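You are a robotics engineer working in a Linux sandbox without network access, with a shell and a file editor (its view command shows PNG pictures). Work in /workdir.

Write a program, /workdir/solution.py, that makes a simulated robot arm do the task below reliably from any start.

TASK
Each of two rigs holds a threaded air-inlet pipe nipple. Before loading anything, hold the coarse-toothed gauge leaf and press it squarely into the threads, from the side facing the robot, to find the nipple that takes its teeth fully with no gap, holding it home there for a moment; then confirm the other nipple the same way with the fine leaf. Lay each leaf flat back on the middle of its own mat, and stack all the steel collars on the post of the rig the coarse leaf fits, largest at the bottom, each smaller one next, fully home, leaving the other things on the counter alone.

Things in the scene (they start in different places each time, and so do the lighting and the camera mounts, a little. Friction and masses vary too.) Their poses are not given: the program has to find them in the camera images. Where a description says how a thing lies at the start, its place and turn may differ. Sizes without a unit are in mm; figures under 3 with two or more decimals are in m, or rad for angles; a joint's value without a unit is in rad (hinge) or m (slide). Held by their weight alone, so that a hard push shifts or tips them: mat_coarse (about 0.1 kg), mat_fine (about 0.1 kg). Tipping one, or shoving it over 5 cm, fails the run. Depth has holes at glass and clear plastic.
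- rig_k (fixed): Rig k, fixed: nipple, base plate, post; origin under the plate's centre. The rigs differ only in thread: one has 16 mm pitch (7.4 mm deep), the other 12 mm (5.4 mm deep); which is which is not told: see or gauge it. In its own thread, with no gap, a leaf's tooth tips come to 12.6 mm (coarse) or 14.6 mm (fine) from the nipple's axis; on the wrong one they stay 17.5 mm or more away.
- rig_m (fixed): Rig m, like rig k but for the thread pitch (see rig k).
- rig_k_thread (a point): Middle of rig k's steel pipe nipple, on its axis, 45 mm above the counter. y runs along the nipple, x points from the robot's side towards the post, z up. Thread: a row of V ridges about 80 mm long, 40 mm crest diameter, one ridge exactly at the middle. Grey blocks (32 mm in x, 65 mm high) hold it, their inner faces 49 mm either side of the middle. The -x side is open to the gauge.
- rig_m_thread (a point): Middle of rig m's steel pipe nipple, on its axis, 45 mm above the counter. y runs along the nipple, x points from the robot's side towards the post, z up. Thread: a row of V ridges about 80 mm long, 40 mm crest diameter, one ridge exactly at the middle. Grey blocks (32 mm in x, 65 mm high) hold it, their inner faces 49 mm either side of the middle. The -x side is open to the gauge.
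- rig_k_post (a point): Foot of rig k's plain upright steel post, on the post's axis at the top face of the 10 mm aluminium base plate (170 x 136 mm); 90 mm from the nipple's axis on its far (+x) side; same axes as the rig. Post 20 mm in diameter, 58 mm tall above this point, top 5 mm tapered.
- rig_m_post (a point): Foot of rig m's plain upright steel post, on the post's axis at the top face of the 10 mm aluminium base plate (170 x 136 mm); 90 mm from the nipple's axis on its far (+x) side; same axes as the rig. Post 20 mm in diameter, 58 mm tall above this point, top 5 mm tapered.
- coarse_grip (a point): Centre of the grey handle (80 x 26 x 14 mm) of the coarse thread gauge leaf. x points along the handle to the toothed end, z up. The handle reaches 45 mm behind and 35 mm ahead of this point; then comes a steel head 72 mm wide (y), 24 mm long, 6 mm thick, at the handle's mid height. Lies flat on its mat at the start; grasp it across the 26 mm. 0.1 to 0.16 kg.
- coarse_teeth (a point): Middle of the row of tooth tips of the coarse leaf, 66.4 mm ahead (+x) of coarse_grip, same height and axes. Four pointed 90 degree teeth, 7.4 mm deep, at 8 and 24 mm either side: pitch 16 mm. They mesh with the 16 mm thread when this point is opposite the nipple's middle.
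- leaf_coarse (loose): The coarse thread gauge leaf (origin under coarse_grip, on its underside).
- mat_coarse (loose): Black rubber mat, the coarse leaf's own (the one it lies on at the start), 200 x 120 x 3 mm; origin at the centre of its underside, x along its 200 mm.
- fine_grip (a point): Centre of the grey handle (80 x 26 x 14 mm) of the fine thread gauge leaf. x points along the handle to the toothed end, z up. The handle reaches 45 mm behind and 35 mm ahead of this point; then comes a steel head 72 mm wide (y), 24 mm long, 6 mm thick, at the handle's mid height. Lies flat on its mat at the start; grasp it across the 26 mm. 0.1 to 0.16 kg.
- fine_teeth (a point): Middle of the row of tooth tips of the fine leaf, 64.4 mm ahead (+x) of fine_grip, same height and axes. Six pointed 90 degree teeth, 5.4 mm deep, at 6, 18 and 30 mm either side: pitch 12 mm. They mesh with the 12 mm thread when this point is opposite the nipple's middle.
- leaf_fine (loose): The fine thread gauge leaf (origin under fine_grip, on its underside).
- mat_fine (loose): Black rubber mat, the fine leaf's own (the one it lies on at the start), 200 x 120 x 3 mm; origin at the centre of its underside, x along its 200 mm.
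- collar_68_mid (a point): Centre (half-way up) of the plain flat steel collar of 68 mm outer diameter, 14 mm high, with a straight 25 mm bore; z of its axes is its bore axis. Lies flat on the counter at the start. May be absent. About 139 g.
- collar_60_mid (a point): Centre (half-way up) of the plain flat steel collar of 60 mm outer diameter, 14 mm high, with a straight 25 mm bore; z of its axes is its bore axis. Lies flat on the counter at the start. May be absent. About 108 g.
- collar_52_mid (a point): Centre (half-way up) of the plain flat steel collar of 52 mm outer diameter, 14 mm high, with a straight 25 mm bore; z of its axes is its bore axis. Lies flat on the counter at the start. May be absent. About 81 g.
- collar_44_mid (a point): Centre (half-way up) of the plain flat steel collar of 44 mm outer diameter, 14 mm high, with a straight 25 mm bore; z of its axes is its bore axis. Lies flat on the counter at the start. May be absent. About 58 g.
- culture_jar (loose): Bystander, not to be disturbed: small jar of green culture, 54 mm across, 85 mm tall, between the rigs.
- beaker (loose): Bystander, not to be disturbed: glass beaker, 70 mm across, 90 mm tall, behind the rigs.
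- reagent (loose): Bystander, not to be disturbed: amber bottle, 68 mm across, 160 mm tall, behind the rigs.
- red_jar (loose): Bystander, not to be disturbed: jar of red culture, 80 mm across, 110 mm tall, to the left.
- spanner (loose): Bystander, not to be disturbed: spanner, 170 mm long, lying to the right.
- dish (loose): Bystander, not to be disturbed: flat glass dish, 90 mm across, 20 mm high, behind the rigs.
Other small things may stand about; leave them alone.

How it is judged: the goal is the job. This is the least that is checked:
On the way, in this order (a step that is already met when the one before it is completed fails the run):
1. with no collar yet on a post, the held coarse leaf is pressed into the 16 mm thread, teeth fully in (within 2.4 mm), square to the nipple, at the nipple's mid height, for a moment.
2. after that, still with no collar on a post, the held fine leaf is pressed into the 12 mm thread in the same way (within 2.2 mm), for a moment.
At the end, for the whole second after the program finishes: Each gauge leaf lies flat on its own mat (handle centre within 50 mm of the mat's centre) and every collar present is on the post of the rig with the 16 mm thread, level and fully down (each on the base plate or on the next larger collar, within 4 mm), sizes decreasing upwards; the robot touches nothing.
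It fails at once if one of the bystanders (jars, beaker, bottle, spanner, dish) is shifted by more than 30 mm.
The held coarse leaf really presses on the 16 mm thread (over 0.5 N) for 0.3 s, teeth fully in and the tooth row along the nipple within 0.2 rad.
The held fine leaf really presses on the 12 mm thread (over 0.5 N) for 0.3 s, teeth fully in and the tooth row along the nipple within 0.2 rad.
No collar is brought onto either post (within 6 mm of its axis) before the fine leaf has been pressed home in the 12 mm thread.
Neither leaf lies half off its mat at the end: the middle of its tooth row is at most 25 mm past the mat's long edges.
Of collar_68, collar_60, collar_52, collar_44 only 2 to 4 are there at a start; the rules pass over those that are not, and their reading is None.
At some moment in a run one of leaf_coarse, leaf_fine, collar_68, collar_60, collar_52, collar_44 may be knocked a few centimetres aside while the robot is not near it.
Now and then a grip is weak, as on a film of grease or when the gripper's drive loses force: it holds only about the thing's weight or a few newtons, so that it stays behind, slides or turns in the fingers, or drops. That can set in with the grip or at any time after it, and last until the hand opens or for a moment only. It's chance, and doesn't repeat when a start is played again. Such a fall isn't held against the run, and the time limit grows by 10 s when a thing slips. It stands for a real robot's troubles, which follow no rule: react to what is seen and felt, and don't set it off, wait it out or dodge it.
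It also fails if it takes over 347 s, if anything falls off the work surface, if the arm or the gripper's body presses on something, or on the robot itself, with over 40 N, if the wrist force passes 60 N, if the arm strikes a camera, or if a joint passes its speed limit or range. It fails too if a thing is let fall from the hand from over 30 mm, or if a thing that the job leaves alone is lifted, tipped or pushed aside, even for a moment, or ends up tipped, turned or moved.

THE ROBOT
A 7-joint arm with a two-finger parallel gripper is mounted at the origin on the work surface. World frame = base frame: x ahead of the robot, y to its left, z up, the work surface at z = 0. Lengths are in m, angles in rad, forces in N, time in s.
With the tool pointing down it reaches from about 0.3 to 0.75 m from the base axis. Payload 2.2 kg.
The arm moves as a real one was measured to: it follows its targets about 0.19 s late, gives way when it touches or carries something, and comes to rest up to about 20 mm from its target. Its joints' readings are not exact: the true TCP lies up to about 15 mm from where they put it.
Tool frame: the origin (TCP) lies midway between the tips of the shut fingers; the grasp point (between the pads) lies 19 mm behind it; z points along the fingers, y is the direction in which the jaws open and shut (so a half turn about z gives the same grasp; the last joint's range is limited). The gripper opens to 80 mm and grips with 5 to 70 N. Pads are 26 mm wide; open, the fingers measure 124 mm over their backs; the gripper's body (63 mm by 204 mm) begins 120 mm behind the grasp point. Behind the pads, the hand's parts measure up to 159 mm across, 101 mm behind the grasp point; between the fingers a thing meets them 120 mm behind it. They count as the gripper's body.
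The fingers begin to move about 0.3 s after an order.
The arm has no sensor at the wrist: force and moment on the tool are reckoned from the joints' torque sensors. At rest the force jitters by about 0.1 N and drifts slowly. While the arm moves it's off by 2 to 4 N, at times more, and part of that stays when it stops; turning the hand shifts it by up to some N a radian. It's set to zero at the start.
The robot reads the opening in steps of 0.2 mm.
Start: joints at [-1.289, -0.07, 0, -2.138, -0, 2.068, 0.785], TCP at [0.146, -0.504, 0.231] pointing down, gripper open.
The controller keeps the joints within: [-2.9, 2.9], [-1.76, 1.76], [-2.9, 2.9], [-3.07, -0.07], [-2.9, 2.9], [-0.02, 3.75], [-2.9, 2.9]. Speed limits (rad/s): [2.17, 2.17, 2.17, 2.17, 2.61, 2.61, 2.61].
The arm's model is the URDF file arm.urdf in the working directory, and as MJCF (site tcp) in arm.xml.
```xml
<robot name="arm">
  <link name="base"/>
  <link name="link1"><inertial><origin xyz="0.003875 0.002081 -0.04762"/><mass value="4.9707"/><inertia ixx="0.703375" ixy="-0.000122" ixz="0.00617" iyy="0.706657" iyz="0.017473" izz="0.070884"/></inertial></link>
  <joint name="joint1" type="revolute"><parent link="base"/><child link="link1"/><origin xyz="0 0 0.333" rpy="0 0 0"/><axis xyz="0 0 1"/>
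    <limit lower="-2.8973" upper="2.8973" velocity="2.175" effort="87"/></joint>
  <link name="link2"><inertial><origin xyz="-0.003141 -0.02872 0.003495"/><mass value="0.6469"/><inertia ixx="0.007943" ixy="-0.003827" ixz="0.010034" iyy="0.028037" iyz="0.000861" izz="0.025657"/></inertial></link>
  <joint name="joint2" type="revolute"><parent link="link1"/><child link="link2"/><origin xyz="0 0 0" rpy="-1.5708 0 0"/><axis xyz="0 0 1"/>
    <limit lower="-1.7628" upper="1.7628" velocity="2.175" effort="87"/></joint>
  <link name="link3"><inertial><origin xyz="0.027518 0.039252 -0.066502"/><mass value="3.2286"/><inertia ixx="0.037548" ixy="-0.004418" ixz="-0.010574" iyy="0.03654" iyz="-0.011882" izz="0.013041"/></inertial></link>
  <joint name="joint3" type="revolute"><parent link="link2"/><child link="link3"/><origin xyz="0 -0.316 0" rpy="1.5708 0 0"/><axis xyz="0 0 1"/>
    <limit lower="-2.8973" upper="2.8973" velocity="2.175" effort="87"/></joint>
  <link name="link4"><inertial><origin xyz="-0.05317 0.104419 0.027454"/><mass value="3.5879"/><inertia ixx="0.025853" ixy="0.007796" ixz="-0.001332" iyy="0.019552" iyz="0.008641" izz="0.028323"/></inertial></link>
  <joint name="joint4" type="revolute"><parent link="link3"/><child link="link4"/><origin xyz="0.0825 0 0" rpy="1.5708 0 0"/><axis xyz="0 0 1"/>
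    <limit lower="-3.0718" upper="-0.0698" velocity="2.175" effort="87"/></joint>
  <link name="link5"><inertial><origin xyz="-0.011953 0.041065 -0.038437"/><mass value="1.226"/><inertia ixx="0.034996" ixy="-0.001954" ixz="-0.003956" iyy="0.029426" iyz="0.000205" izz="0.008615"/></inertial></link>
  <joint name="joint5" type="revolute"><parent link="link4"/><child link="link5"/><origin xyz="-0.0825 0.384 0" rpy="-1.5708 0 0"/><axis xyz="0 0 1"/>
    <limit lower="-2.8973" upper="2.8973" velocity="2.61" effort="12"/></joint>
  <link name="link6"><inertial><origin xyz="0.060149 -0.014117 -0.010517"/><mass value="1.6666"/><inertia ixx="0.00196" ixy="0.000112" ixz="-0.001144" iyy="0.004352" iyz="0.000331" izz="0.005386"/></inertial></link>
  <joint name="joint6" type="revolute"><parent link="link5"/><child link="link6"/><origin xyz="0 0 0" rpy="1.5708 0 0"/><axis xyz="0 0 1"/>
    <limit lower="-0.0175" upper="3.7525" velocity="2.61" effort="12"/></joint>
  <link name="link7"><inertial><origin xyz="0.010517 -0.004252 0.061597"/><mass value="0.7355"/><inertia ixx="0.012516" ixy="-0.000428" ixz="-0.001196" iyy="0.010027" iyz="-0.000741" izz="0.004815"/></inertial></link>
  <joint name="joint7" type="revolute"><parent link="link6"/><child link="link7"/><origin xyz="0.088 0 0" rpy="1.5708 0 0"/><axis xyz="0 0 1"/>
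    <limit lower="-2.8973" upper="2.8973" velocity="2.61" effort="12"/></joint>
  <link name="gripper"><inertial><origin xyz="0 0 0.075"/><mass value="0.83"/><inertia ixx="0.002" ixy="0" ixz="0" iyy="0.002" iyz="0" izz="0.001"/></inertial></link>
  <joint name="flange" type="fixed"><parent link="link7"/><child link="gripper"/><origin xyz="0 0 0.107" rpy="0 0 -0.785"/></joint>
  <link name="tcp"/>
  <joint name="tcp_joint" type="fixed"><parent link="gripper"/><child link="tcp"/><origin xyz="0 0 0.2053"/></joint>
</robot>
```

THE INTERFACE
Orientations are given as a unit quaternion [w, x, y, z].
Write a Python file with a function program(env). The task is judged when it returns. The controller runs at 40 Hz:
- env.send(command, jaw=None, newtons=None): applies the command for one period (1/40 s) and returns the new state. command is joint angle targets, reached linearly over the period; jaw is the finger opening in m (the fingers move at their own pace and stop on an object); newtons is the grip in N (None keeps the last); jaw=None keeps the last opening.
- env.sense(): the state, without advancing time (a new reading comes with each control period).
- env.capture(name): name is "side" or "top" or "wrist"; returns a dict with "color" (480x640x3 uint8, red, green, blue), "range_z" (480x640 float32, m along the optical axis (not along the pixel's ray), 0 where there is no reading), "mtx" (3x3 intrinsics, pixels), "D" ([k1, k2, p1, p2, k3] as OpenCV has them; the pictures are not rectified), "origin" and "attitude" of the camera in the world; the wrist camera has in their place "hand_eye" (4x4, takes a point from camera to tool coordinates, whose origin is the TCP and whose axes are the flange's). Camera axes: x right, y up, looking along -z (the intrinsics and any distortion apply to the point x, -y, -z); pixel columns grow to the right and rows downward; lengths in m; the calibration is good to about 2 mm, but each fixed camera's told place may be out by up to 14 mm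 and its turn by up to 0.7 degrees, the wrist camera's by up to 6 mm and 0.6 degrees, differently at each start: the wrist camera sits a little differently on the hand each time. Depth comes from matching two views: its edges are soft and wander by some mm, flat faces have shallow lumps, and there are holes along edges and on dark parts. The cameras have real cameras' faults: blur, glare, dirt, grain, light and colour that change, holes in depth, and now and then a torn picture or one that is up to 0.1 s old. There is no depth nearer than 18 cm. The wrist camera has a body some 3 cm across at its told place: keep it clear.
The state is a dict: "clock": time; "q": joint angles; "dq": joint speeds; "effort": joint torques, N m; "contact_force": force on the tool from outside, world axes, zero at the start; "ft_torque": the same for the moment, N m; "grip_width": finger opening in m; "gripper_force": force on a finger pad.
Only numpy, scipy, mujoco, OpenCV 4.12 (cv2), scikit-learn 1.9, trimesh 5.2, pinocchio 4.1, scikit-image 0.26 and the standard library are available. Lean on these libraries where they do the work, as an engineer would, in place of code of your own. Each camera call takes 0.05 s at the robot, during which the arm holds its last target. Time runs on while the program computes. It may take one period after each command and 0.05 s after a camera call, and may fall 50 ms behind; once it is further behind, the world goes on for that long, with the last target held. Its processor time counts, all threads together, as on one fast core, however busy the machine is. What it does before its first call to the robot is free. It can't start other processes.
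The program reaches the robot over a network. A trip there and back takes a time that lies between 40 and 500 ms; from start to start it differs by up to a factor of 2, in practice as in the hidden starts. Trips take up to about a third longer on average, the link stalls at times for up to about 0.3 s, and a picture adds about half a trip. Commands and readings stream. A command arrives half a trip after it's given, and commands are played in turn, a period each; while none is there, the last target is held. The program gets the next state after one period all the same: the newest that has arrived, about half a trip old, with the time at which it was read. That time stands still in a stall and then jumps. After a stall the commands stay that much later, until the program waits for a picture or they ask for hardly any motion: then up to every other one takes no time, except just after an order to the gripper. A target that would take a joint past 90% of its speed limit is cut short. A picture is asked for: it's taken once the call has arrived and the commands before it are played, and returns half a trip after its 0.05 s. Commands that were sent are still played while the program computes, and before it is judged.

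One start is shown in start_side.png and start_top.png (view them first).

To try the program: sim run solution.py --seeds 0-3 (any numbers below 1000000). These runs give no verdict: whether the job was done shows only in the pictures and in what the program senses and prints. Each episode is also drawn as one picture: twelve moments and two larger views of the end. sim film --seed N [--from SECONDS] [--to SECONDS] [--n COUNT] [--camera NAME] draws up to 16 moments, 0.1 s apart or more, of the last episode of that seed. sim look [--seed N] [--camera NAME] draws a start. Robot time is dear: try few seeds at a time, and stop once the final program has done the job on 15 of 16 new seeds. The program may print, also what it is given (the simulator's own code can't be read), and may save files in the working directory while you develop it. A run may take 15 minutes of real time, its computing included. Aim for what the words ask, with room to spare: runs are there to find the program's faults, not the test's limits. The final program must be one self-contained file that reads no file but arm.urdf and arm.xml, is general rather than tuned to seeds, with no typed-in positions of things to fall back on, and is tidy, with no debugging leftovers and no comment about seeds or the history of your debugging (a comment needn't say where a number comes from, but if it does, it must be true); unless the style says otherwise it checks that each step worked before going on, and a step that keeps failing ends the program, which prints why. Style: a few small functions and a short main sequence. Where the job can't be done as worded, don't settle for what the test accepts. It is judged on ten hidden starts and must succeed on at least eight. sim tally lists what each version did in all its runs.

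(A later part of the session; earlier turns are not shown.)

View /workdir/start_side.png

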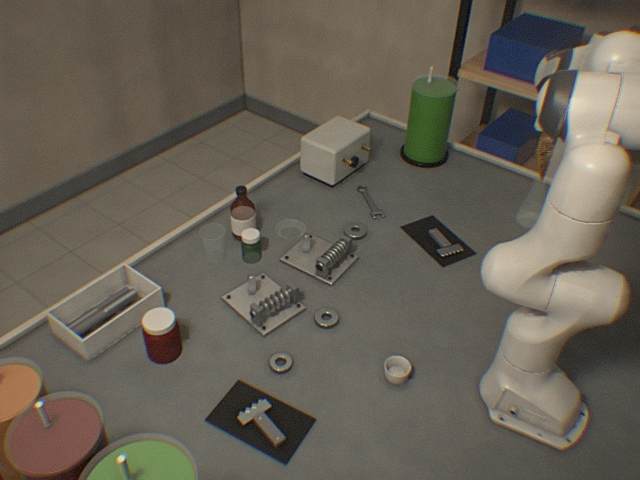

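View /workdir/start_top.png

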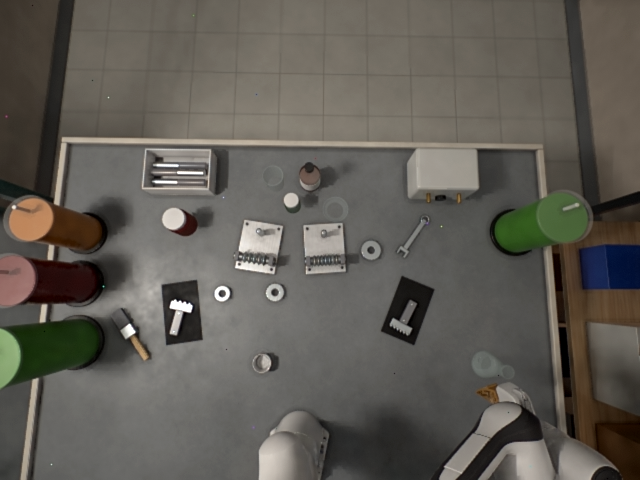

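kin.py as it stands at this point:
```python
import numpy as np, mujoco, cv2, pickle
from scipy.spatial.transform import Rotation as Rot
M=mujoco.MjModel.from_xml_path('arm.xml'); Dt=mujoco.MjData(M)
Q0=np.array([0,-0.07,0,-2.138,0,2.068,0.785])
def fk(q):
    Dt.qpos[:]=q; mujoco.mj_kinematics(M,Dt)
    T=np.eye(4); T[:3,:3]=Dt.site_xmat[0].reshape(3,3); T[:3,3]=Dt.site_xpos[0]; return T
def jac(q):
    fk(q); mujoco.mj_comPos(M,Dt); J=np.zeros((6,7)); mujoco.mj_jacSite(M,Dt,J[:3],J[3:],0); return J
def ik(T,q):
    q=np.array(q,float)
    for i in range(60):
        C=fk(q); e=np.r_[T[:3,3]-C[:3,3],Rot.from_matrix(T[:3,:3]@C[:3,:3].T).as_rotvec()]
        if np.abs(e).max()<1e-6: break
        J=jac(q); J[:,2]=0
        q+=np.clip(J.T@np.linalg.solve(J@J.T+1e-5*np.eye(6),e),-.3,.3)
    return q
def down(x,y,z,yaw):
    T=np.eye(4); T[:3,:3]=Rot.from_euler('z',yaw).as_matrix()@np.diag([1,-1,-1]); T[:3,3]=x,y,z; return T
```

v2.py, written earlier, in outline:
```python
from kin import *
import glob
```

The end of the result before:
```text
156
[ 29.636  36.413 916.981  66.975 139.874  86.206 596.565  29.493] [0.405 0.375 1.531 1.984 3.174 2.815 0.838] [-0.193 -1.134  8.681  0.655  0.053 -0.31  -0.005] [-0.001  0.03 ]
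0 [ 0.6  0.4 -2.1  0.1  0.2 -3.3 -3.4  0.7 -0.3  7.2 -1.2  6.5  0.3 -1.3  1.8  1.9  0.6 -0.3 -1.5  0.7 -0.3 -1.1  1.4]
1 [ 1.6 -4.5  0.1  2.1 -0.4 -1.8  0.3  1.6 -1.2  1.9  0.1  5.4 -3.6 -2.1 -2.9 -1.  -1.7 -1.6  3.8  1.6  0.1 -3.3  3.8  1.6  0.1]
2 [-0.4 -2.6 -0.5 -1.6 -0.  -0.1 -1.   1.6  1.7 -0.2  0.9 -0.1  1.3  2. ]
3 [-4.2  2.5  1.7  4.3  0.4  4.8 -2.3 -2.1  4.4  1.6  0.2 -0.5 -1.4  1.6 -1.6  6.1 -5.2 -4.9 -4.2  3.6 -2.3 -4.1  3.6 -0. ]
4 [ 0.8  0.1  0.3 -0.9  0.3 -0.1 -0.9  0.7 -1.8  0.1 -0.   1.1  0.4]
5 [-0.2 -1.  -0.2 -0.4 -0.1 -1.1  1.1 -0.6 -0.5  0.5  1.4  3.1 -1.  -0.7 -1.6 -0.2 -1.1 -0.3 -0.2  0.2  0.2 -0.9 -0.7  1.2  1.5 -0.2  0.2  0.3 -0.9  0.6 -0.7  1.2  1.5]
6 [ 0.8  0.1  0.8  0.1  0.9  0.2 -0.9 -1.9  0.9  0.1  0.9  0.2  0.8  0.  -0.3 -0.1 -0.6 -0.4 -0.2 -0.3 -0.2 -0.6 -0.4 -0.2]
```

```bash
cd /workdir; cat > v5.py <<'E'
from kin import *
from scipy.optimize import least_squares
from scipy.signal import savgol_filter
np.set_printoptions(precision=3,suppress=True,linewidth=170)
log=pickle.load(open('d/id.pkl','rb'))
C=np.array([l[0] for l in log]); Q=np.array([l[1]['q'] for l in log]); V=np.array([l[1]['dq'] for l in log]); t=np.array([l[1]['clock'] for l in log])
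tc=np.arange(1,len(t)+1)/40
print((t-tc)[::100], np.percentile(t-tc,[1,10,50,90,99]))
t,u=np.unique(t,return_index=True); Q=Q[u];V=V[u]
A=np.gradient(V,t,axis=0)
Js=np.array([jac(q) for q in Q]); I=[];G=[]
for q,v,a in zip(Q,V,A):
    Dt.qpos[:]=q; Dt.qvel[:]=0; mujoco.mj_forward(M,Dt); g=Dt.qfrc_bias.copy()
    Dt.qvel[:]=v; Dt.qacc[:]=a; mujoco.mj_inverse(M,Dt); I.append(Dt.qfrc_inverse-g); G.append(g)
I=np.array(I);G=np.array(G)
Kt=np.einsum('nki,nkj->nij',Js[:,:3],Js[:,:3]); Kr=np.einsum('nki,nkj->nij',Js[:,3:],Js[:,3:])
m=np.abs(V)>.02
def res(p):
    Cd=np.stack([np.interp(t-p[0],tc,C[:,j]) for j in range(7)],1); e=Cd-Q
    K=np.diag(p[1:8])+p[8]*Kt+p[9]*Kr; D=np.diag(p[10:17])+p[17]*Kt+p[18]*Kr
    r=np.einsum('nij,nj->ni',K,e)-np.einsum('nij,nj->ni',D,V)-I-np.sign(V)*(p[19:26]+p[33]*abs(G))-p[26:33]-p[34]*Js[:,2]
    r=r/np.einsum('nii->ni',K)
    return np.r_[r[m]*1000,(p[1:10]/p0[1:10]-1)*w]
p0=np.r_[.1,40,30,50,25,35,25,10,400,15,4,6,5,5,3,2,1,37,2,[.5]*7,[0]*7,0,0]
for w in (10,1000):
    o=least_squares(res,p0,loss='soft_l1',f_scale=1.5,x_scale=np.maximum(abs(p0),.1)); p=o.x
    print(p[0],p[1:10],p[10:19],p[19:26],p[26:33],p[33:],sep='\n'); 
    r=np.full(V.shape,np.nan); r[m]=o.fun[:-9]; print(np.nanmedian(abs(r),0),np.nanstd(r,0))
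E
python v5.py
```

```text
[-0.025 -0.05  -0.042 -0.042 -0.042 -0.042 -0.092 -0.05  -0.05  -0.042 -0.058 -0.058 -0.042 -0.058 -0.05  -0.058 -0.042 -0.042 -0.058 -0.05  -0.042 -0.067 -0.042 -0.058
 -0.042 -0.042 -0.058 -0.067 -0.042 -0.042 -0.042 -0.042] [-0.1   -0.058 -0.05  -0.042 -0.042]
0.14401325829109946
[101.469  61.985 139.887  30.818 252.538  64.614  11.89  288.033  21.914]
[12.269 11.625 17.806  6.605 24.661  7.031  1.336 19.837  2.803]
[1.403 0.958 0.689 1.177 4.276 1.79  0.726]
[-0.914 -0.94   1.107  0.313  0.072 -0.404 -0.004]
[0.008 1.096]
[1.097 1.102 1.545 2.36  1.566 1.013 0.295] [ 6.101  1.699 13.442  4.567  7.71   6.091  2.362]
0.13024935607486668
[ 40.038  30.039  50.025  24.992  35.031  31.232  10.001 273.156  19.616]
[ 4.538  6.245  5.772  4.884  3.756  2.721  1.261 29.141  2.694]
[0.895 0.512 0.587 1.074 1.106 1.272 0.639]
[-0.412 -0.662  0.32   0.38   0.005 -0.14  -0.005]
[0.002 0.898]
[1.687 1.42  2.567 2.421 2.419 1.907 0.472] [ 6.328  2.632 13.498  4.788 13.429  7.201  2.606]
```

```bash
cd /workdir; cat kin.py > probe3.py; cat >> probe3.py <<'E'
F=np.array([.9,.6,.6,1.1,.7,1.1,.6])
def K(q):
    J=jac(q); return np.diag([40,30,50,25,35,28,10.])+J.T@np.diag([300]*3+[18]*3)@J
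def program(env):
    log=[];pics=[]
    s=env.sense(); qc=np.array(s['q']); sg=np.zeros(7); k=0
    def go(T,dur,hold,mode,amp=0,per=4):
        nonlocal qc,sg,k
        q1=ik(T,qc); n=int(dur*40); N=n+int(hold*40); C=np.linalg.inv(K(q1)); P=[];FF=[]
        for i in range(1,N+1):
            u=min(1,i/n); q=qc+(q1-qc)*(10*u**3-15*u**4+6*u**5); k+=1
            if mode=='ff':
                d=q1-qc; tgt=np.where(abs(d)>.0005,np.sign(d),0); sg+=np.clip(tgt-sg,-.3,.3); q=q+C@(F*sg*amp)
            if mode=='d':
                q=q+C@(F*np.array([1,1,1,-1,1,1,1]))*amp*np.sin(2*np.pi*k/per)*min(1,i/4,(N-i)/10)
            s=env.send(q); log.append((q,s)); P.append(fk(s['q'])[:3,3]); FF.append(s['contact_force'])
        qc=q1
        c=env.capture('wrist'); c['state']=s=env.sense(); c['name']='wrist'; pics.append(c)
        X=fk(s['q']); P=np.array(P)
        print(mode,amp,per,np.round(1000*(X[:3,3]-T[:3,3]),1),np.round(1000*(s['q']-qc)),np.round(np.ptp(P[-16:-8],axis=0)*1000,1),np.round(np.mean(FF[-16:-8],0),1),np.round(np.std(FF[-16:-8],0),1))
    go(down(.146,-.504,.32,-1.289),1,0,'')
    p=np.array([.52,-.13,.16]); go(down(*p,0),2.5,.6,'')
    for mode in [('',0,4),('ff',.9,4),('d',1.3,4),('d',2,4),('d',1.3,8),('d',2,6)]:
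        for d in [(10,0,0),(0,10,0),(0,0,-20),(-10,-5,0),(0,-5,20)]:
            p=p+np.array(d)/1000; go(down(*p,0),.5,1,*mode)
    pickle.dump((log,pics),open('d/id3.pkl','wb'))
E
sim run probe3.py --seeds 3
```

```text
seed 3: stopped at 55.98 s: the program stopped with an error, or used up its computing time (55.98 s)
  peaks (forces smoothed over 0.04 s; joint_speed as a share of its limit): {'wrist_N': 1.87, 'joint_speed': 0.36}
  printed:
    Traceback (most recent call last):
      File "/workdir/probe3.py", line 45, in program
        pickle.dump((log,pics),open('d/id3.pkl','wb'))
        ~~~~~~~~~~~^^^^^^^^^^^^^^^^^^^^^^^^^^^^^^^^^^^
    OSError: [Errno 27] File too large
     0 4 [ 1.1 -4.2 -7.6] [ -0.   4.  -0. -18.   0.  34.  -0.] [ 0.8  2.8 24.3] [-0.6 -1.7 -4.3] [1.  0.7 0.4]
     0 4 [-2.   1.9 -0.6] [ -3.   6.   5.  10.   0. -20.  24.] [0.1 0.  0. ] [-1.9 -0.7 -1.9] [0.2 0.3 0.1]
     0 4 [-8.3  2.1 -2.9] [ -5. -10.   5. -18.   0.  -6.  19.] [0. 0. 0.] [-1.  -0.5 -2.2] [0.2 0.2 0.1]
     0 4 [-6.1  1.3 -2.9] [-6. -4.  5. -9.  0. -7.  1.] [0. 0. 0.] [-2.5 -2.8 -1.8] [0.1 0.1 0.1]
     0 4 [-2.6  0.5 -2.4] [ -6.   8.   5.   8.   0. -17.   1.] [0. 0. 0.] [-2.   0.6 -1. ] [0.1 0.1 0.1]
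     0 4 [ 2.8  2.  -6.5] [  8.  32.  -3.  28.   0. -18.  14.] [0. 0. 0.] [-2.2 -0.5 -2.4] [0.1 0.1 0.1]
     0 4 [ 7.1  2.7 -7.8] [16. 22. -7.  3.  0. 27. 23.] [0. 0. 0.] [-1.5 -1.3 -3.4] [0.2 0.2 0.2]
    ff 0.9 4 [ 1.4  2.3 -3.4] [12. 10. -7.  4.  0.  2. 19.] [0.1 0.  0.1] [-2.9  0.5 -1.3] [0.1 0.2 0.1]
    ff 0.9 4 [ 0.6  1.8 -7.9] [11. 14. -7. -3.  0. 14.  1.] [0. 0. 0.] [ 0.8 -1.6 -0.7] [0.2 0.1 0.2]
    ff 0.9 4 [-2.3  2.4 -7. ] [ 11.   5.  -7. -12.   0.  15.   1.] [0. 0. 0.] [-1.   0.7  0. ] [0.1 0.1 0.2]
    ff 0.9 4 [-0.4 -1.4 -7.7] [ 5. 14. -7. -4.  0. 14.  1.] [0.  0.  0.1] [-0.7 -0.7 -2.1] [0.2 0.1 0.3]
    ff 0.9 4 [ 3.2 -1.9 -3.5] [ 6. 17. -7. 13.  0.  1.  1.] [0. 0. 0.] [-1.1 -1.  -2.5] [0.2 0.2 0.1]
    d 1.3 4 [-3.5 -0.4 -3.3] [  5.  -4.  -7. -14.   0.   9.  -2.] [0.2 0.2 0.1] [-2.1 -1.1 -1.6] [0.7 0.9 0.6]
    d 1.3 4 [-1.2 -0.9 -4.2] [ 5.  5. -7. -6.  0.  8. -5.] [0.1 0.3 0.2] [-2.1 -0.2 -1.3] [0.6 0.7 0.7]
    d 1.3 4 [-1.   0.1 -4. ] [ 7.  6. -7. -3.  0.  5. -1.] [0.2 0.  0.2] [-1.6 -0.5 -2.6] [1.1 0.7 1.1]
    d 1.3 4 [ 4.1  1.  -7.4] [ 13.  26. -10.  14.   0.   5.   5.] [0.3 0.3 0.2] [-0.9 -2.3 -2.4] [0.9 0.5 0.7]
    d 1.3 4 [ 2.4  1.2 -6.9] [ 14.  18. -10.   4.   0.  10.   5.] [0.5 0.2 0.3] [ 0.2 -0.5 -1.6] [0.7 0.5 0.7]
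    d 2 4 [-2.4  0.6 -3.3] [ 10.  -2. -10. -12.   0.   9.  -0.] [0.4 0.1 0.2] [-1.4 -1.2 -2.1] [0.8 0.4 1. ]
    d 2 4 [-0.7 -0.8 -4.4] [ 6.  7. -8. -3.  0.  7. -3.] [0.7 0.4 0.4] [-1.  -0.5 -1.2] [0.8 1.  0.7]
    d 2 4 [-0.6  0.1 -4.3] [ 8.  7. -8. -2.  0.  6. -0.] [0.4 0.1 0.4] [-1.2 -1.1 -2.3] [0.8 0.8 1.3]
    d 2 4 [ 3.4  0.5 -7.6] [ 13.  25. -10.  12.   0.   7.   3.] [0.6 0.3 0.1] [-1.8  0.6 -1.3] [0.7 0.9 0.8]
    d 2 4 [ 2.   1.  -6.7] [ 14.  17. -11.   4.   0.   9.   3.] [0.7 0.3 0.3] [-1.7 -1.6 -2.1] [1.  1.1 0.9]
    d 1.3 8 [-2.1  0.4 -3.4] [ 10.   0. -10.  -9.   0.   7.  -0.] [0.3 0.3 0.9] [-3.  -1.2 -1.3] [0.6 0.6 0.4]
    d 1.3 8 [-0.1 -0.  -4.9] [ 9.  8. -9. -3.  0.  9.  0.] [0.5 0.2 0.9] [-2.1 -0.7 -1.6] [1.  0.9 0.9]
    d 1.3 8 [-1.1  0.3 -3.9] [ 9.  5. -9. -4.  0.  6.  0.] [0.4 0.4 1. ] [-2.1 -0.9 -1.4] [0.7 0.6 1.5]
    d 1.3 8 [ 2.7 -0.  -7.6] [ 11.  22. -10.   8.   0.  10.   2.] [0.3 0.5 0.8] [-1.8 -1.2 -2.4] [1.  0.6 0.7]
    d 1.3 8 [ 1.7 -0.  -6.6] [ 11.  18. -10.   5.   0.   7.   1.] [0.6 0.5 0.9] [-1.1 -1.  -2.3] [0.6 0.5 1. ]
    d 2 6 [-1.4  0.4 -3.7] [10.  2. -9. -8.  0.  8. -0.] [1.4 0.3 0.8] [-2.   0.2 -1.6] [1.  1.2 1. ]
    d 2 6 [ 0.2 -0.1 -5.1] [ 8. 10. -8. -1.  0.  8. -0.] [1.4 0.5 0.7] [-1.7 -0.3 -1.8] [0.6 1.1 0.8]
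    d 2 6 [-0.8  0.3 -4. ] [ 9.  5. -9. -5.  0.  8.  0.] [1.3 0.4 0.8] [-1.  -0.5 -1.8] [1.  1.  1.1]
    d 2 6 [ 2.1 -0.3 -7.1] [ 11.  21. -10.   7.   0.   8.   0.] [1.3 0.5 0.8] [-1.3 -0.9 -1.6] [0.5 1.1 0.8]
    d 2 6 [ 1.7 -0.2 -6.6] [ 11.  18. -10.   5.   0.   8.   0.] [1.2 0.4 0.7] [-2.4 -0.5 -2.5] [0.8 0.5 1. ]
seed 3 drawn, picture: /workdir/pics/film_4_3.png
1 run
```

```bash
cd /workdir; rm -f d/id3.pkl; cat > v6.py <<'E'
from kin import *
from scipy.optimize import least_squares
np.set_printoptions(precision=2,suppress=True,linewidth=170)
LO=M.jnt_range[:,0]+.12; HI=M.jnt_range[:,1]-.12
def pose(x,y,z,yaw):
    T=down(x,y,z,yaw); T[:3,:3]=T[:3,:3]@Rot.from_euler('y',.24).as_matrix(); return T
print(pose(0,0,0,0))
def ik2(T,q0):
    def r(q):
        C=fk(q); return np.r_[T[:3,3]-C[:3,3],.3*Rot.from_matrix(T[:3,:3]@C[:3,:3].T).as_rotvec(),.002*q[2]]
    o=least_squares(r,np.clip(q0,LO+.01,HI-.01),bounds=(LO,HI)); return o.x,np.abs(o.fun[:6]).max()
for r in(.4,.55,.68):
  for yaw in (0,1.5,3,3.3,3.5,3.7,3.9,4.1,-2.5,-2.3,-2.1,-1.8):
    q=Q0.copy(); q[6]=.785-yaw
    q,e=ik2(pose(r,0,.01,yaw),q); print(r,yaw,q,round(e*1000,2))
E
python v6.py
cat kin.py > probe4.py; cat >> probe4.py <<'E'
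def program(env):
    import time
    pics=[]
    s=env.sense(); qc=np.array(s['q'])
    def go(T,dur,hold):
        nonlocal qc
        q1=ik(T,qc); n=int(dur*40)
        for i in range(1,n+int(hold*40)):
            u=min(1,i/n); env.send(qc+(q1-qc)*(10*u**3-15*u**4+6*u**5))
        qc=q1
    for b in (-1.289,-.96,-.48,0,.48,.96):
        T=down(.48*np.cos(b),.48*np.sin(b),.38,b); T[:3,:3]=T[:3,:3]@Rot.from_euler('y',.24).as_matrix()
        if b<-1: go(T,1,0); continue
        go(T,1,.6)
        c=env.capture('wrist'); c['state']=env.sense(); pics.append(c)
    pickle.dump(pics,open(f'd/sv_{int(time.time()*1000)}.pkl','wb'))
E
sim run probe4.py --seeds 3-8
```

```text
[[ 0.97  0.    0.24  0.  ]
 [ 0.   -1.    0.    0.  ]
 [ 0.24  0.   -0.97  0.  ]
 [ 0.    0.    0.    1.  ]]
0.4 0 [-0.   -0.01 -0.   -2.94 -0.    3.17  0.79] 0.0
0.4 1.5 [-0.08  0.04 -0.   -2.7   0.56  2.68 -1.3 ] 0.0
0.4 3 [-0.02  0.16 -0.   -2.48  0.04  2.4  -2.27] 0.0
0.4 3.3 [ 0.02  0.16  0.   -2.48 -0.05  2.4  -2.46] 0.0
0.4 3.5 [ 0.04  0.15  0.   -2.49 -0.11  2.42 -2.58] 0.0
0.4 3.7 [ 0.06  0.14  0.   -2.51 -0.18  2.44 -2.71] 0.0
0.4 3.9 [-0.3   0.14  0.37 -2.53 -0.32  2.45 -2.78] 0.05
0.4 4.1 [-0.9   0.21  0.96 -2.55 -0.57  2.43 -2.78] 0.06
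0.4 -2.5 [ 1.52  0.78 -1.35 -2.46  0.84  2.2   2.78] 0.02
0.4 -2.3 [ 1.48  0.56 -1.29 -2.52  0.59  2.39  2.78] 0.03
0.4 -2.1 [ 1.45  0.4  -1.25 -2.58  0.34  2.52  2.78] 0.04
0.4 -1.8 [ 1.37  0.22 -1.21 -2.65 -0.03  2.64  2.78] 0.06
0.55 0 [-0.    0.28  0.   -2.47 -0.    2.98  0.79] 0.0
0.55 1.5 [-0.08  0.36 -0.   -2.21  0.42  2.52 -1.15] 0.0
0.55 3 [-0.01  0.5  -0.   -1.93  0.04  2.19 -2.25] 0.0
0.55 3.3 [ 0.02  0.5   0.   -1.93 -0.04  2.19 -2.47] 0.0
0.55 3.5 [ 0.03  0.49  0.   -1.94 -0.09  2.2  -2.62] 0.0
0.55 3.7 [ 0.05  0.48  0.   -1.97 -0.15  2.23 -2.76] 0.0
0.55 3.9 [-0.25  0.49  0.33 -1.99 -0.39  2.23 -2.78] 0.01
0.55 4.1 [-0.58  0.57  0.7  -2.01 -0.68  2.17 -2.78] 0.02
0.55 -2.5 [ 1.13  1.07 -1.23 -1.92  0.93  1.93  2.78] 0.02
0.55 -2.3 [ 1.01  0.78 -1.   -1.99  0.6   2.18  2.78] 0.02
0.55 -2.1 [ 0.85  0.6  -0.79 -2.06  0.31  2.33  2.78] 0.02
0.55 -1.8 [ 0.49  0.43 -0.4  -2.14 -0.1   2.46  2.78] 0.02
0.68 0 [-0.    0.54  0.   -1.99 -0.    2.78  0.79] 0.0
0.68 1.5 [-0.08  0.67 -0.   -1.68  0.33  2.32 -1.02] 0.0
0.68 3 [-0.01  0.9   0.   -1.23  0.03  1.89 -2.24] 0.0
0.68 3.3 [ 0.01  0.89 -0.   -1.23 -0.04  1.89 -2.49] 0.0
0.68 3.5 [ 0.03  0.88  0.   -1.26 -0.08  1.91 -2.65] 0.0
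0.68 3.7 [-0.01  0.86  0.08 -1.3  -0.19  1.94 -2.78] 0.0
0.68 3.9 [-0.29  0.9   0.49 -1.34 -0.57  1.91 -2.78] 0.01
0.68 4.1 [-0.57  1.09  0.97 -1.37 -1.03  1.76 -2.78] 0.04
0.68 -2.5 [ 0.84  1.64 -1.63 -1.31  1.45  1.44  2.78] 7.21
0.68 -2.3 [ 0.75  1.17 -1.05 -1.35  0.79  1.85  2.78] 0.03
0.68 -2.1 [ 0.57  0.91 -0.66 -1.45  0.35  2.06  2.78] 0.02
0.68 -1.8 [ 0.2   0.73 -0.15 -1.57 -0.16  2.21  2.78] 0.0
seed 3: ran (11.14 s)
  peaks (forces smoothed over 0.04 s; joint_speed as a share of its limit): {'wrist_N': 1.98, 'joint_speed': 0.42}
seed 4: ran (11.19 s)
  peaks (forces smoothed over 0.04 s; joint_speed as a share of its limit): {'wrist_N': 1.98, 'joint_speed': 0.42}
seed 5: ran (11.22 s)
  peaks (forces smoothed over 0.04 s; joint_speed as a share of its limit): {'wrist_N': 1.98, 'joint_speed': 0.42}
seed 6: ran (11.27 s)
  peaks (forces smoothed over 0.04 s; joint_speed as a share of its limit): {'wrist_N': 1.98, 'joint_speed': 0.42}
seed 7: ran (10.97 s)
  peaks (forces smoothed over 0.04 s; joint_speed as a share of its limit): {'wrist_N': 1.98, 'joint_speed': 0.42}
seed 8: ran (11.08 s)
  peaks (forces smoothed over 0.04 s; joint_speed as a share of its limit): {'wrist_N': 1.98, 'joint_speed': 0.42}
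seed 3 drawn, picture: /workdir/pics/film_10_3.png
seed 4 drawn, picture: /workdir/pics/film_10_4.png
seed 5 drawn, picture: /workdir/pics/film_10_5.png
seed 6 drawn, picture: /workdir/pics/film_10_6.png
seed 7 drawn, picture: /workdir/pics/film_10_7.png
seed 8 drawn, picture: /workdir/pics/film_10_8.png
6 run
```

```bash
cd /workdir; cat > v7.py <<'E'
from v2 import *
def level(W,ok):
    p=W[::6,::6][ok[::6,::6]]; p=p[abs(p[:,2])<.04]; A=np.c_[p[:,:2],np.ones(len(p))]
    rng=np.random.default_rng(0); i=rng.integers(len(p),size=(150,3))
    co=np.linalg.solve(A[i]+1e-9*np.eye(3),p[i,2][...,None])[...,0]
    c=co[np.argmax((abs(A@co.T-p[:,2:])<.0015).sum(0))]
    for _ in range(3):
        k=abs(A@c-p[:,2])<.002; c=np.linalg.lstsq(A[k],p[k,2],rcond=None)[0]
    return c
out=[];cs=[]
for f in sorted(glob.glob('d/sv_*.pkl')):
    pics=pickle.load(open(f,'rb')); S=np.zeros((320,720)); N=S.copy(); Cc=np.zeros((320,720,3))
    for c in pics:
        W,ok,P=cloud(c); co=level(W,ok); W[...,2]-=W[...,:2]@co[:2]+co[2]
        ok&=c['range_z']>.3
        r=((.85-W[...,0])/.002).astype(int); k=((.72-W[...,1])/.002).astype(int); ok&=(r>=0)&(r<320)&(k>=0)&(k<720)
        np.add.at(S,(r[ok],k[ok]),W[...,2][ok]); np.add.at(N,(r[ok],k[ok]),1); np.add.at(Cc,(r[ok],k[ok]),c['color'][ok])
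    H=S/np.maximum(N,1)
    out.append(cv2.applyColorMap(np.uint8(np.clip((H+.005)/.03,0,1)*255*(N>0)),cv2.COLORMAP_TURBO))
    out.append(np.uint8(Cc/np.maximum(N,1)[...,None])[...,::-1])
    cs.append(pics[1]['color'][...,::-1])
cv2.imwrite('m.png',np.vstack([np.hstack(out[i:i+2]) for i in range(0,12,2)]))
cv2.imwrite('m1.png',np.vstack([np.hstack(cs[i:i+3]) for i in (0,3)]))
E
python v7.py
```

View /workdir/m.png

View /workdir/m1.png

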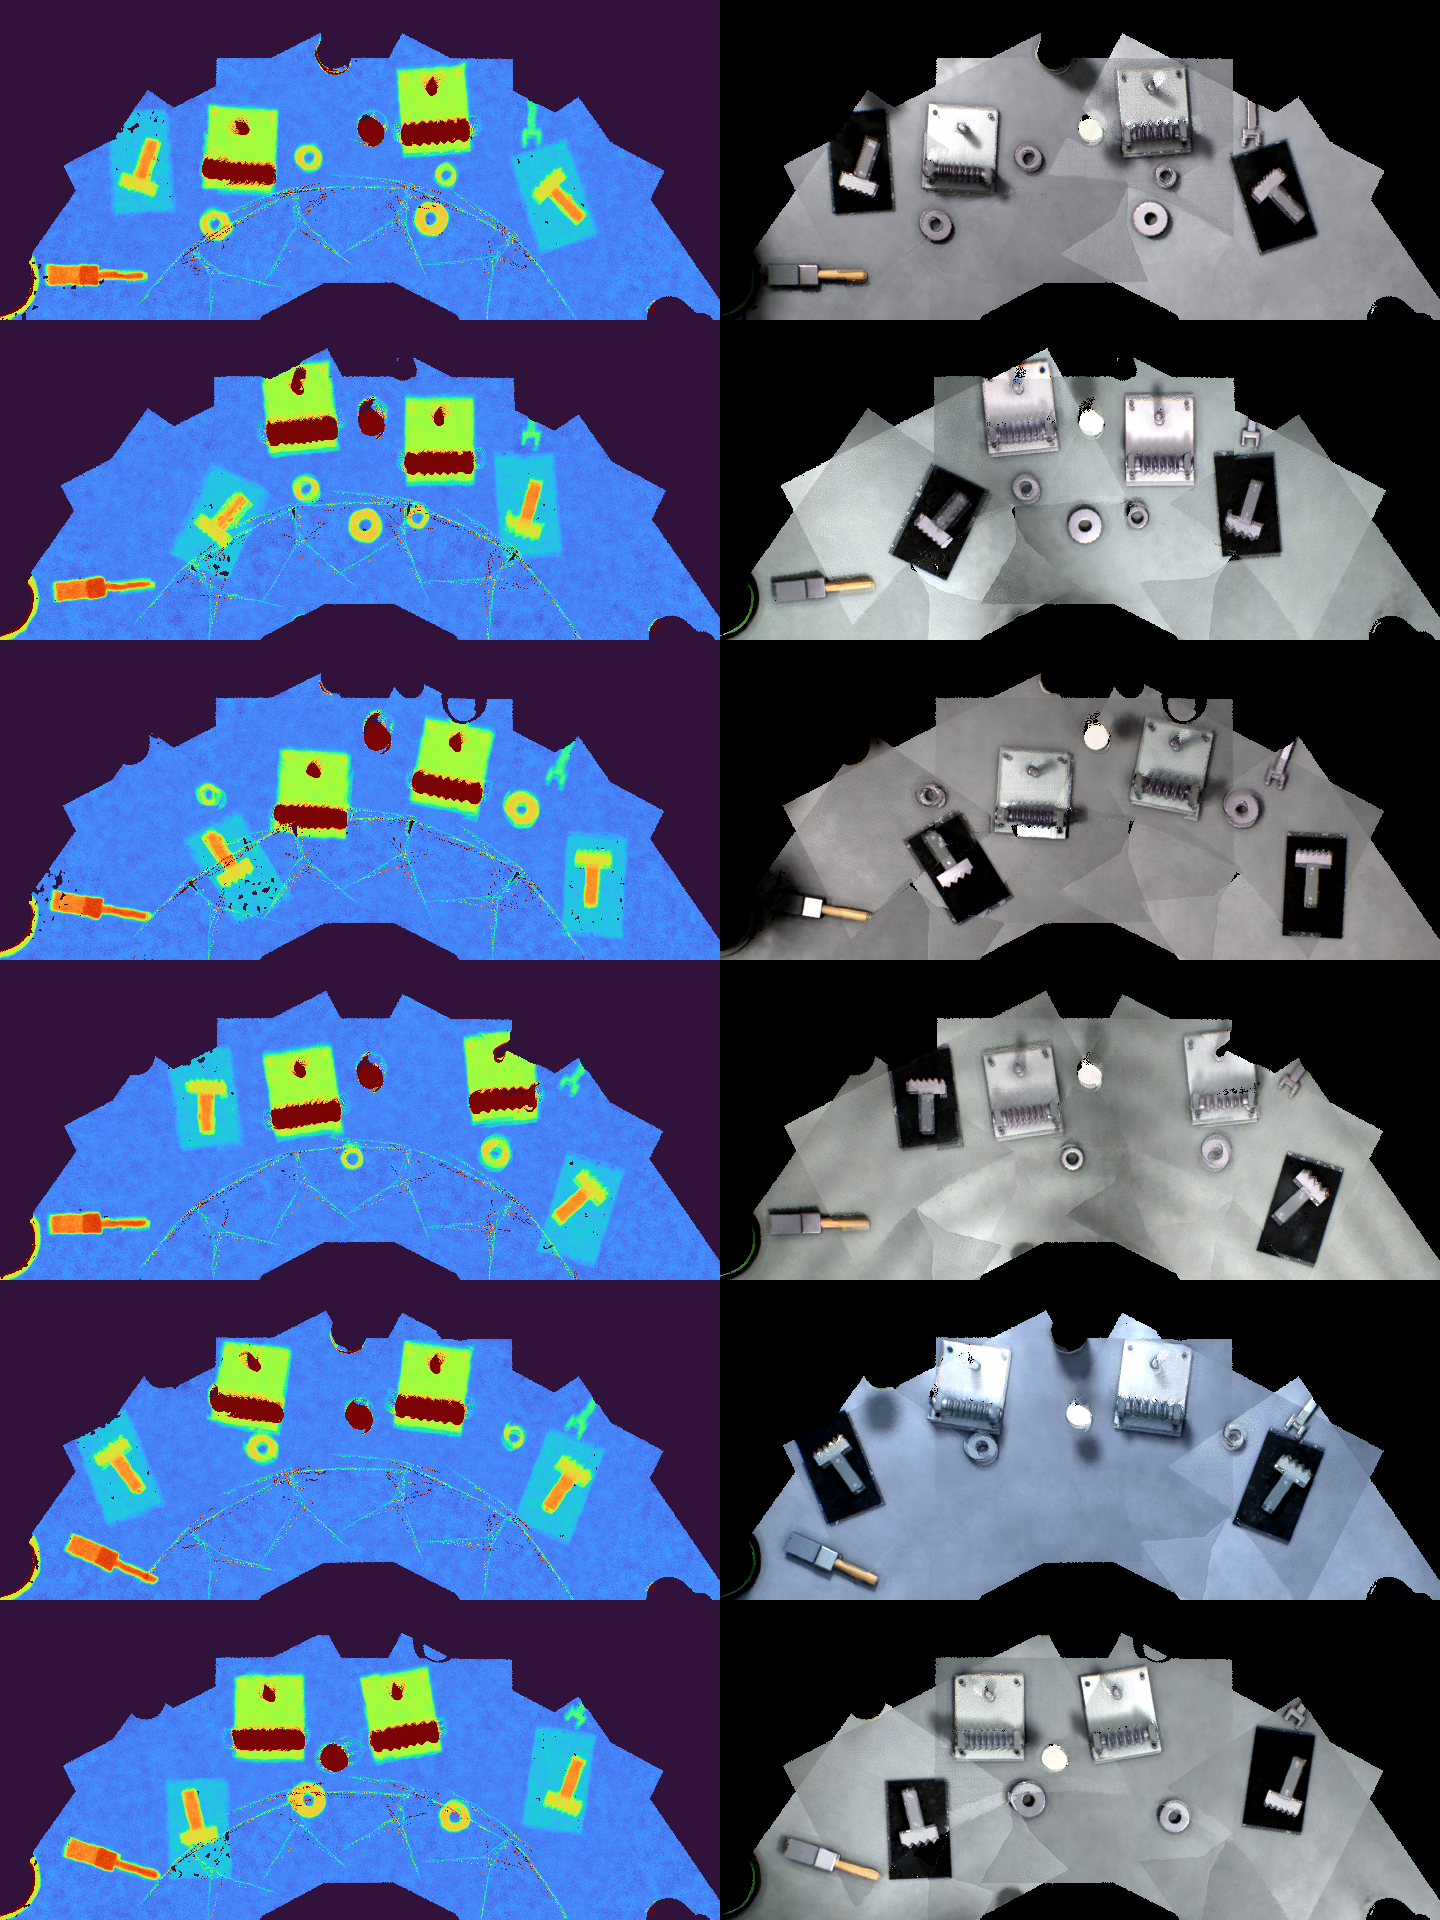

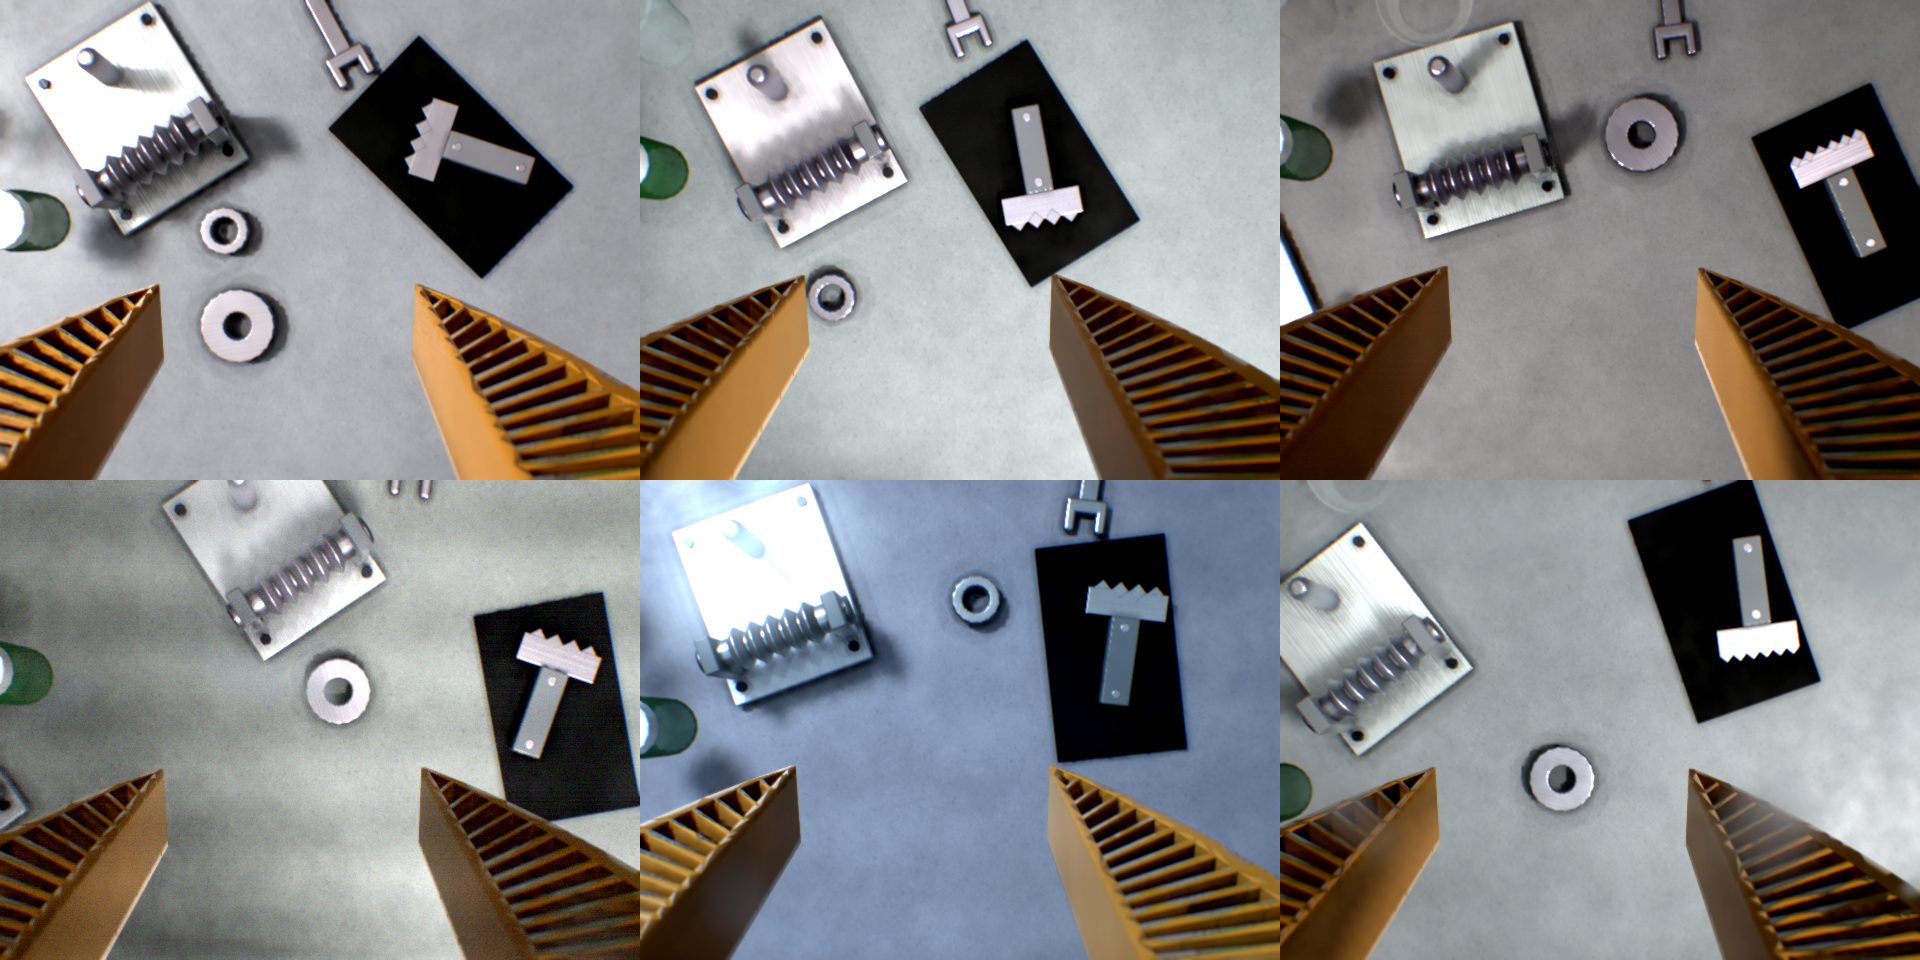

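```bash
cd /workdir; cat > v8.py <<'E'
from v2 import *
np.set_printoptions(precision=1,suppress=True,linewidth=170)
def fmask(c):
    im=cv2.GaussianBlur(c['color'],(0,0),.8).astype(np.float32)+4
    return ((im[...,0]-im[...,2])/(im[...,0]+im[...,2]))
def rays(c,uv):
    n=cv2.undistortPoints(np.array(uv,float).reshape(-1,1,2),c['mtx'],c['D']).reshape(-1,2)
    return np.c_[n[:,0],-n[:,1],-np.ones(len(n))]@c['hand_eye'][:3,:3].T
crops=[]
sets=[pickle.load(open(f,'rb')) for f in sorted(glob.glob('d/sv_*.pkl'))]+[pickle.load(open(f,'rb'))[1][9:14] for f in sorted(glob.glob('d/probe_*.pkl'))]
for pics in sets:
    print(pics[0]['hand_eye'][:3,3]*1000,pics[0]['state']['grip_width'])
    for c in pics[:3]:
        o=fmask(c); near=(c['range_z']<.25); near[:220]=0
        m=(o>.2)&(cv2.dilate(np.uint8(near),np.ones((9,9)))>0); m=cv2.morphologyEx(np.uint8(m),cv2.MORPH_CLOSE,np.ones((3,3)))
        n,l,st,_=cv2.connectedComponentsWithStats(m); big=sorted(np.argsort(-st[1:,4])[:2]+1,key=lambda i:st[i,0])
        ap=[]
        for i in big:
            v,u=np.nonzero(l==i); k=v<=v.min()+2; ap.append((u[k].mean(),v.min()))
        r=rays(c,ap); w=.0799+.002
        # s1*r1-s0*r0=(0,w,0)
        s=np.linalg.lstsq(np.c_[-r[0],r[1]],[0,w,0],rcond=None)[0]
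        mid=(s[0]*r[0]+s[1]*r[1])/2+c['hand_eye'][:3,3]
        W,ok,P=cloud(c); t=(P@c['hand_eye'][:3,:3].T+c['hand_eye'][:3,3])
        dd=[]
        for (u,v),sg in zip(ap,(-1,1)):
            z=c['range_z'][int(v)+20:int(v)+60,int(u)-20:int(u)+20]; zz=t[int(v)+20:int(v)+60,int(u)-20:int(u)+20][(z>0)&(z<.215)]
            dd+=[np.median(zz,0)*1000] if len(zz) else [0]
        print('  ',np.array(ap).ravel(),mid*1000,*dd)
    crops.append(cv2.resize(np.hstack([c['color'][250:400,90:210,::-1],cv2.applyColorMap(np.uint8(np.clip((c['range_z'][250:400,90:210]-.175)/.05,0,1)*255),cv2.COLORMAP_TURBO)]),None,fx=2,fy=2))
cv2.imwrite('m.png',np.vstack([np.hstack(crops[:4]),np.hstack(crops[4:])]))
c=pickle.load(open(sorted(glob.glob('d/probe_*.pkl'))[0],'rb'))[1][5]
m=(fmask(c)>.2); 
for v in range(296,480,12):
    u=np.nonzero(m[v,200-int((v-290)*1.0):560])[0]+200-int((v-290)*1.0)
    r=rays(c,[(u.min(),v),(u.max(),v)]); o=c['hand_eye'][:3,3]; p=o+r*((.013-o[0])/r[:,:1]); print(v,p.ravel()*1000)
E
python v8.py
```

View /workdir/m.png

```text
[  70.1    9.3 -185.3] 0.080605
   [156.1 285.  417.6 284. ] [13.  -0.1 -3.6] [  1.7 -40.5 -11. ] [  1.8  40.5 -11.2]
   [156.1 285.  417.9 284. ] [13.  -0.  -3.8] [  1.8 -40.5 -10.7] [  1.6  40.5 -10.7]
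   [155.9 284.  417.8 284. ] [13.2 -0.1 -3.8] [  2.1 -40.5 -10.5] [  1.5  40.5 -11. ]
[  70.1    9.3 -185.3] 0.080605
   [160.2 274.  414.4 275. ] [14.5 -0.2  2.4] [  4.  -40.2  -7.2] [ 3.8 40.  -8.2]
   [161.5 276.  414.1 275. ] [13.8 -0.1  3.5] [  3.6 -40.3  -7.2] [ 3.1 40.2 -7.8]
   [115.5 262.  413.8 275. ] [ 24.3  -5.  -25.2] [ 11.9 -47.9 -10.9] [ 3.7 39.9 -8. ]
[  70.1    9.3 -185.3] 0.080605
   [164.4 266.  420.9 268. ] [17.3  1.6  1.2] [  7.5 -38.6  -8.6] [ 6.8 41.4 -9.1]
   [164.4 266.  421.  268. ] [17.3  1.6  1.2] [  7.4 -38.6  -8.6] [ 6.  41.4 -9. ]
   [163.1 266.  420.6 268. ] [17.5  1.4  0.5] [  7.1 -38.6  -8.2] [ 6.9 41.4 -9. ]
[  70.1    9.3 -185.3] 0.080605
   [160.4 289.  424.1 288. ] [12.2  1.7 -5.4] [  0.2 -39.2 -11.4] [  0.3  42.1 -11.8]
   [160.2 289.  424.1 289. ] [12.1  1.7 -5.5] [  1.  -38.8 -12.1] [  0.2  42.1 -11.8]
   [159.5 290.  425.1 289. ] [12.3  1.7 -6.7] [  0.3 -38.9 -11.9] [  0.6  42.1 -12.1]
[  70.1    9.3 -185.3] 0.080605
   [152.2 287.  412.1 286. ] [12.  -1.6 -2.6] [  0.8 -41.8 -10.9] [  1.4  38.4 -11.2]
   [152.8 287.  412.6 286. ] [12.  -1.4 -2.5] [  0.8 -41.7 -10.6] [  1.1  38.5 -10.6]
   [152.  287.  412.2 286. ] [12.1 -1.6 -2.8] [  1.  -41.7 -10.7] [  0.9  38.4 -11. ]
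[  70.1    9.3 -185.3] 0.080605
   [151.  288.  411.2 289. ] [11.4 -1.9 -2.9] [  0.6 -42.3 -10.7] [ -0.4  38.5 -11.1]
   [152.1 288.  411.8 290. ] [11.2 -1.7 -2.6] [  0.4 -42.2 -10.6] [ -0.6  38.5 -10.9]
   [152.4 288.  411.6 290. ] [11.1 -1.7 -2.3] [  0.5 -42.3 -10.7] [ -0.3  38.6 -11.2]
[  70.1    9.3 -185.3] 0.0799
   [163. 294. 418. 295.] [8.4 0.9 0.3] [ -1.5 -38.3 -10.5] [ -1.8  40.7 -10.5]
   [162.4 295.  418.6 296. ] [ 8.4  0.9 -0.6] [ -1.9 -38.6 -10.4] [ -2.2  40.7 -10.1]
   [164.4 294.  418.9 295. ] [8.3 1.2 0.7] [ -1.7 -38.7 -10.1] [ -1.4  40.8 -10.1]
[  70.1    9.3 -185.3] 0.0799
   [146.  292.  402.8 291. ] [ 9.7 -4.2 -0.8] [ -0.4 -44.3 -10.7] [ -0.7  35.7 -11.1]
   [145.7 293.  403.5 291. ] [ 9.8 -4.1 -1.5] [ -0.6 -43.9 -10.8] [ -0.7  35.6 -10.7]
   [146.  292.  402.3 292. ] [ 9.5 -4.3 -0.5] [ -0.2 -44.2 -10.9] [ -1.   35.5 -11. ]
296 [ 13.    0.5 -15.   13.    3.2 -15. ]
308 [ 13.   -3.2 -25.5  13.   10.2 -25.5]
320 [ 13.   -4.9 -34.8  13.   13.6 -34.8]
332 [ 13.  -14.4 -43.2  13.   17.6 -43.2]
344 [ 13.  -17.7 -50.8  13.   20.8 -50.8]
356 [ 13.  -21.2 -57.6  13.   23.9 -57.7]
368 [ 13.  -23.6 -63.9  13.   26.5 -63.9]
380 [ 13.  -25.5 -69.6  13.   28.2 -69.6]
392 [ 13.  -26.6 -74.8  13.   29.  -74.9]
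404 [ 13.  -28.1 -79.6  13.   31.1 -79.7]
416 [ 13.  -28.1 -84.1  13.   31.8 -84.2]
428 [ 13.  -30.1 -88.2  13.   36.8 -88.3]
440 [ 13.  -25.4 -92.1  13.   37.4 -92.1]
452 [ 13.  -18.6 -95.7  13.   36.4 -95.7]
464 [ 13.  -21.  -99.1  13.   35.1 -99.1]
476 [  13.   -17.3 -102.3   13.    35.2 -102.2]
```

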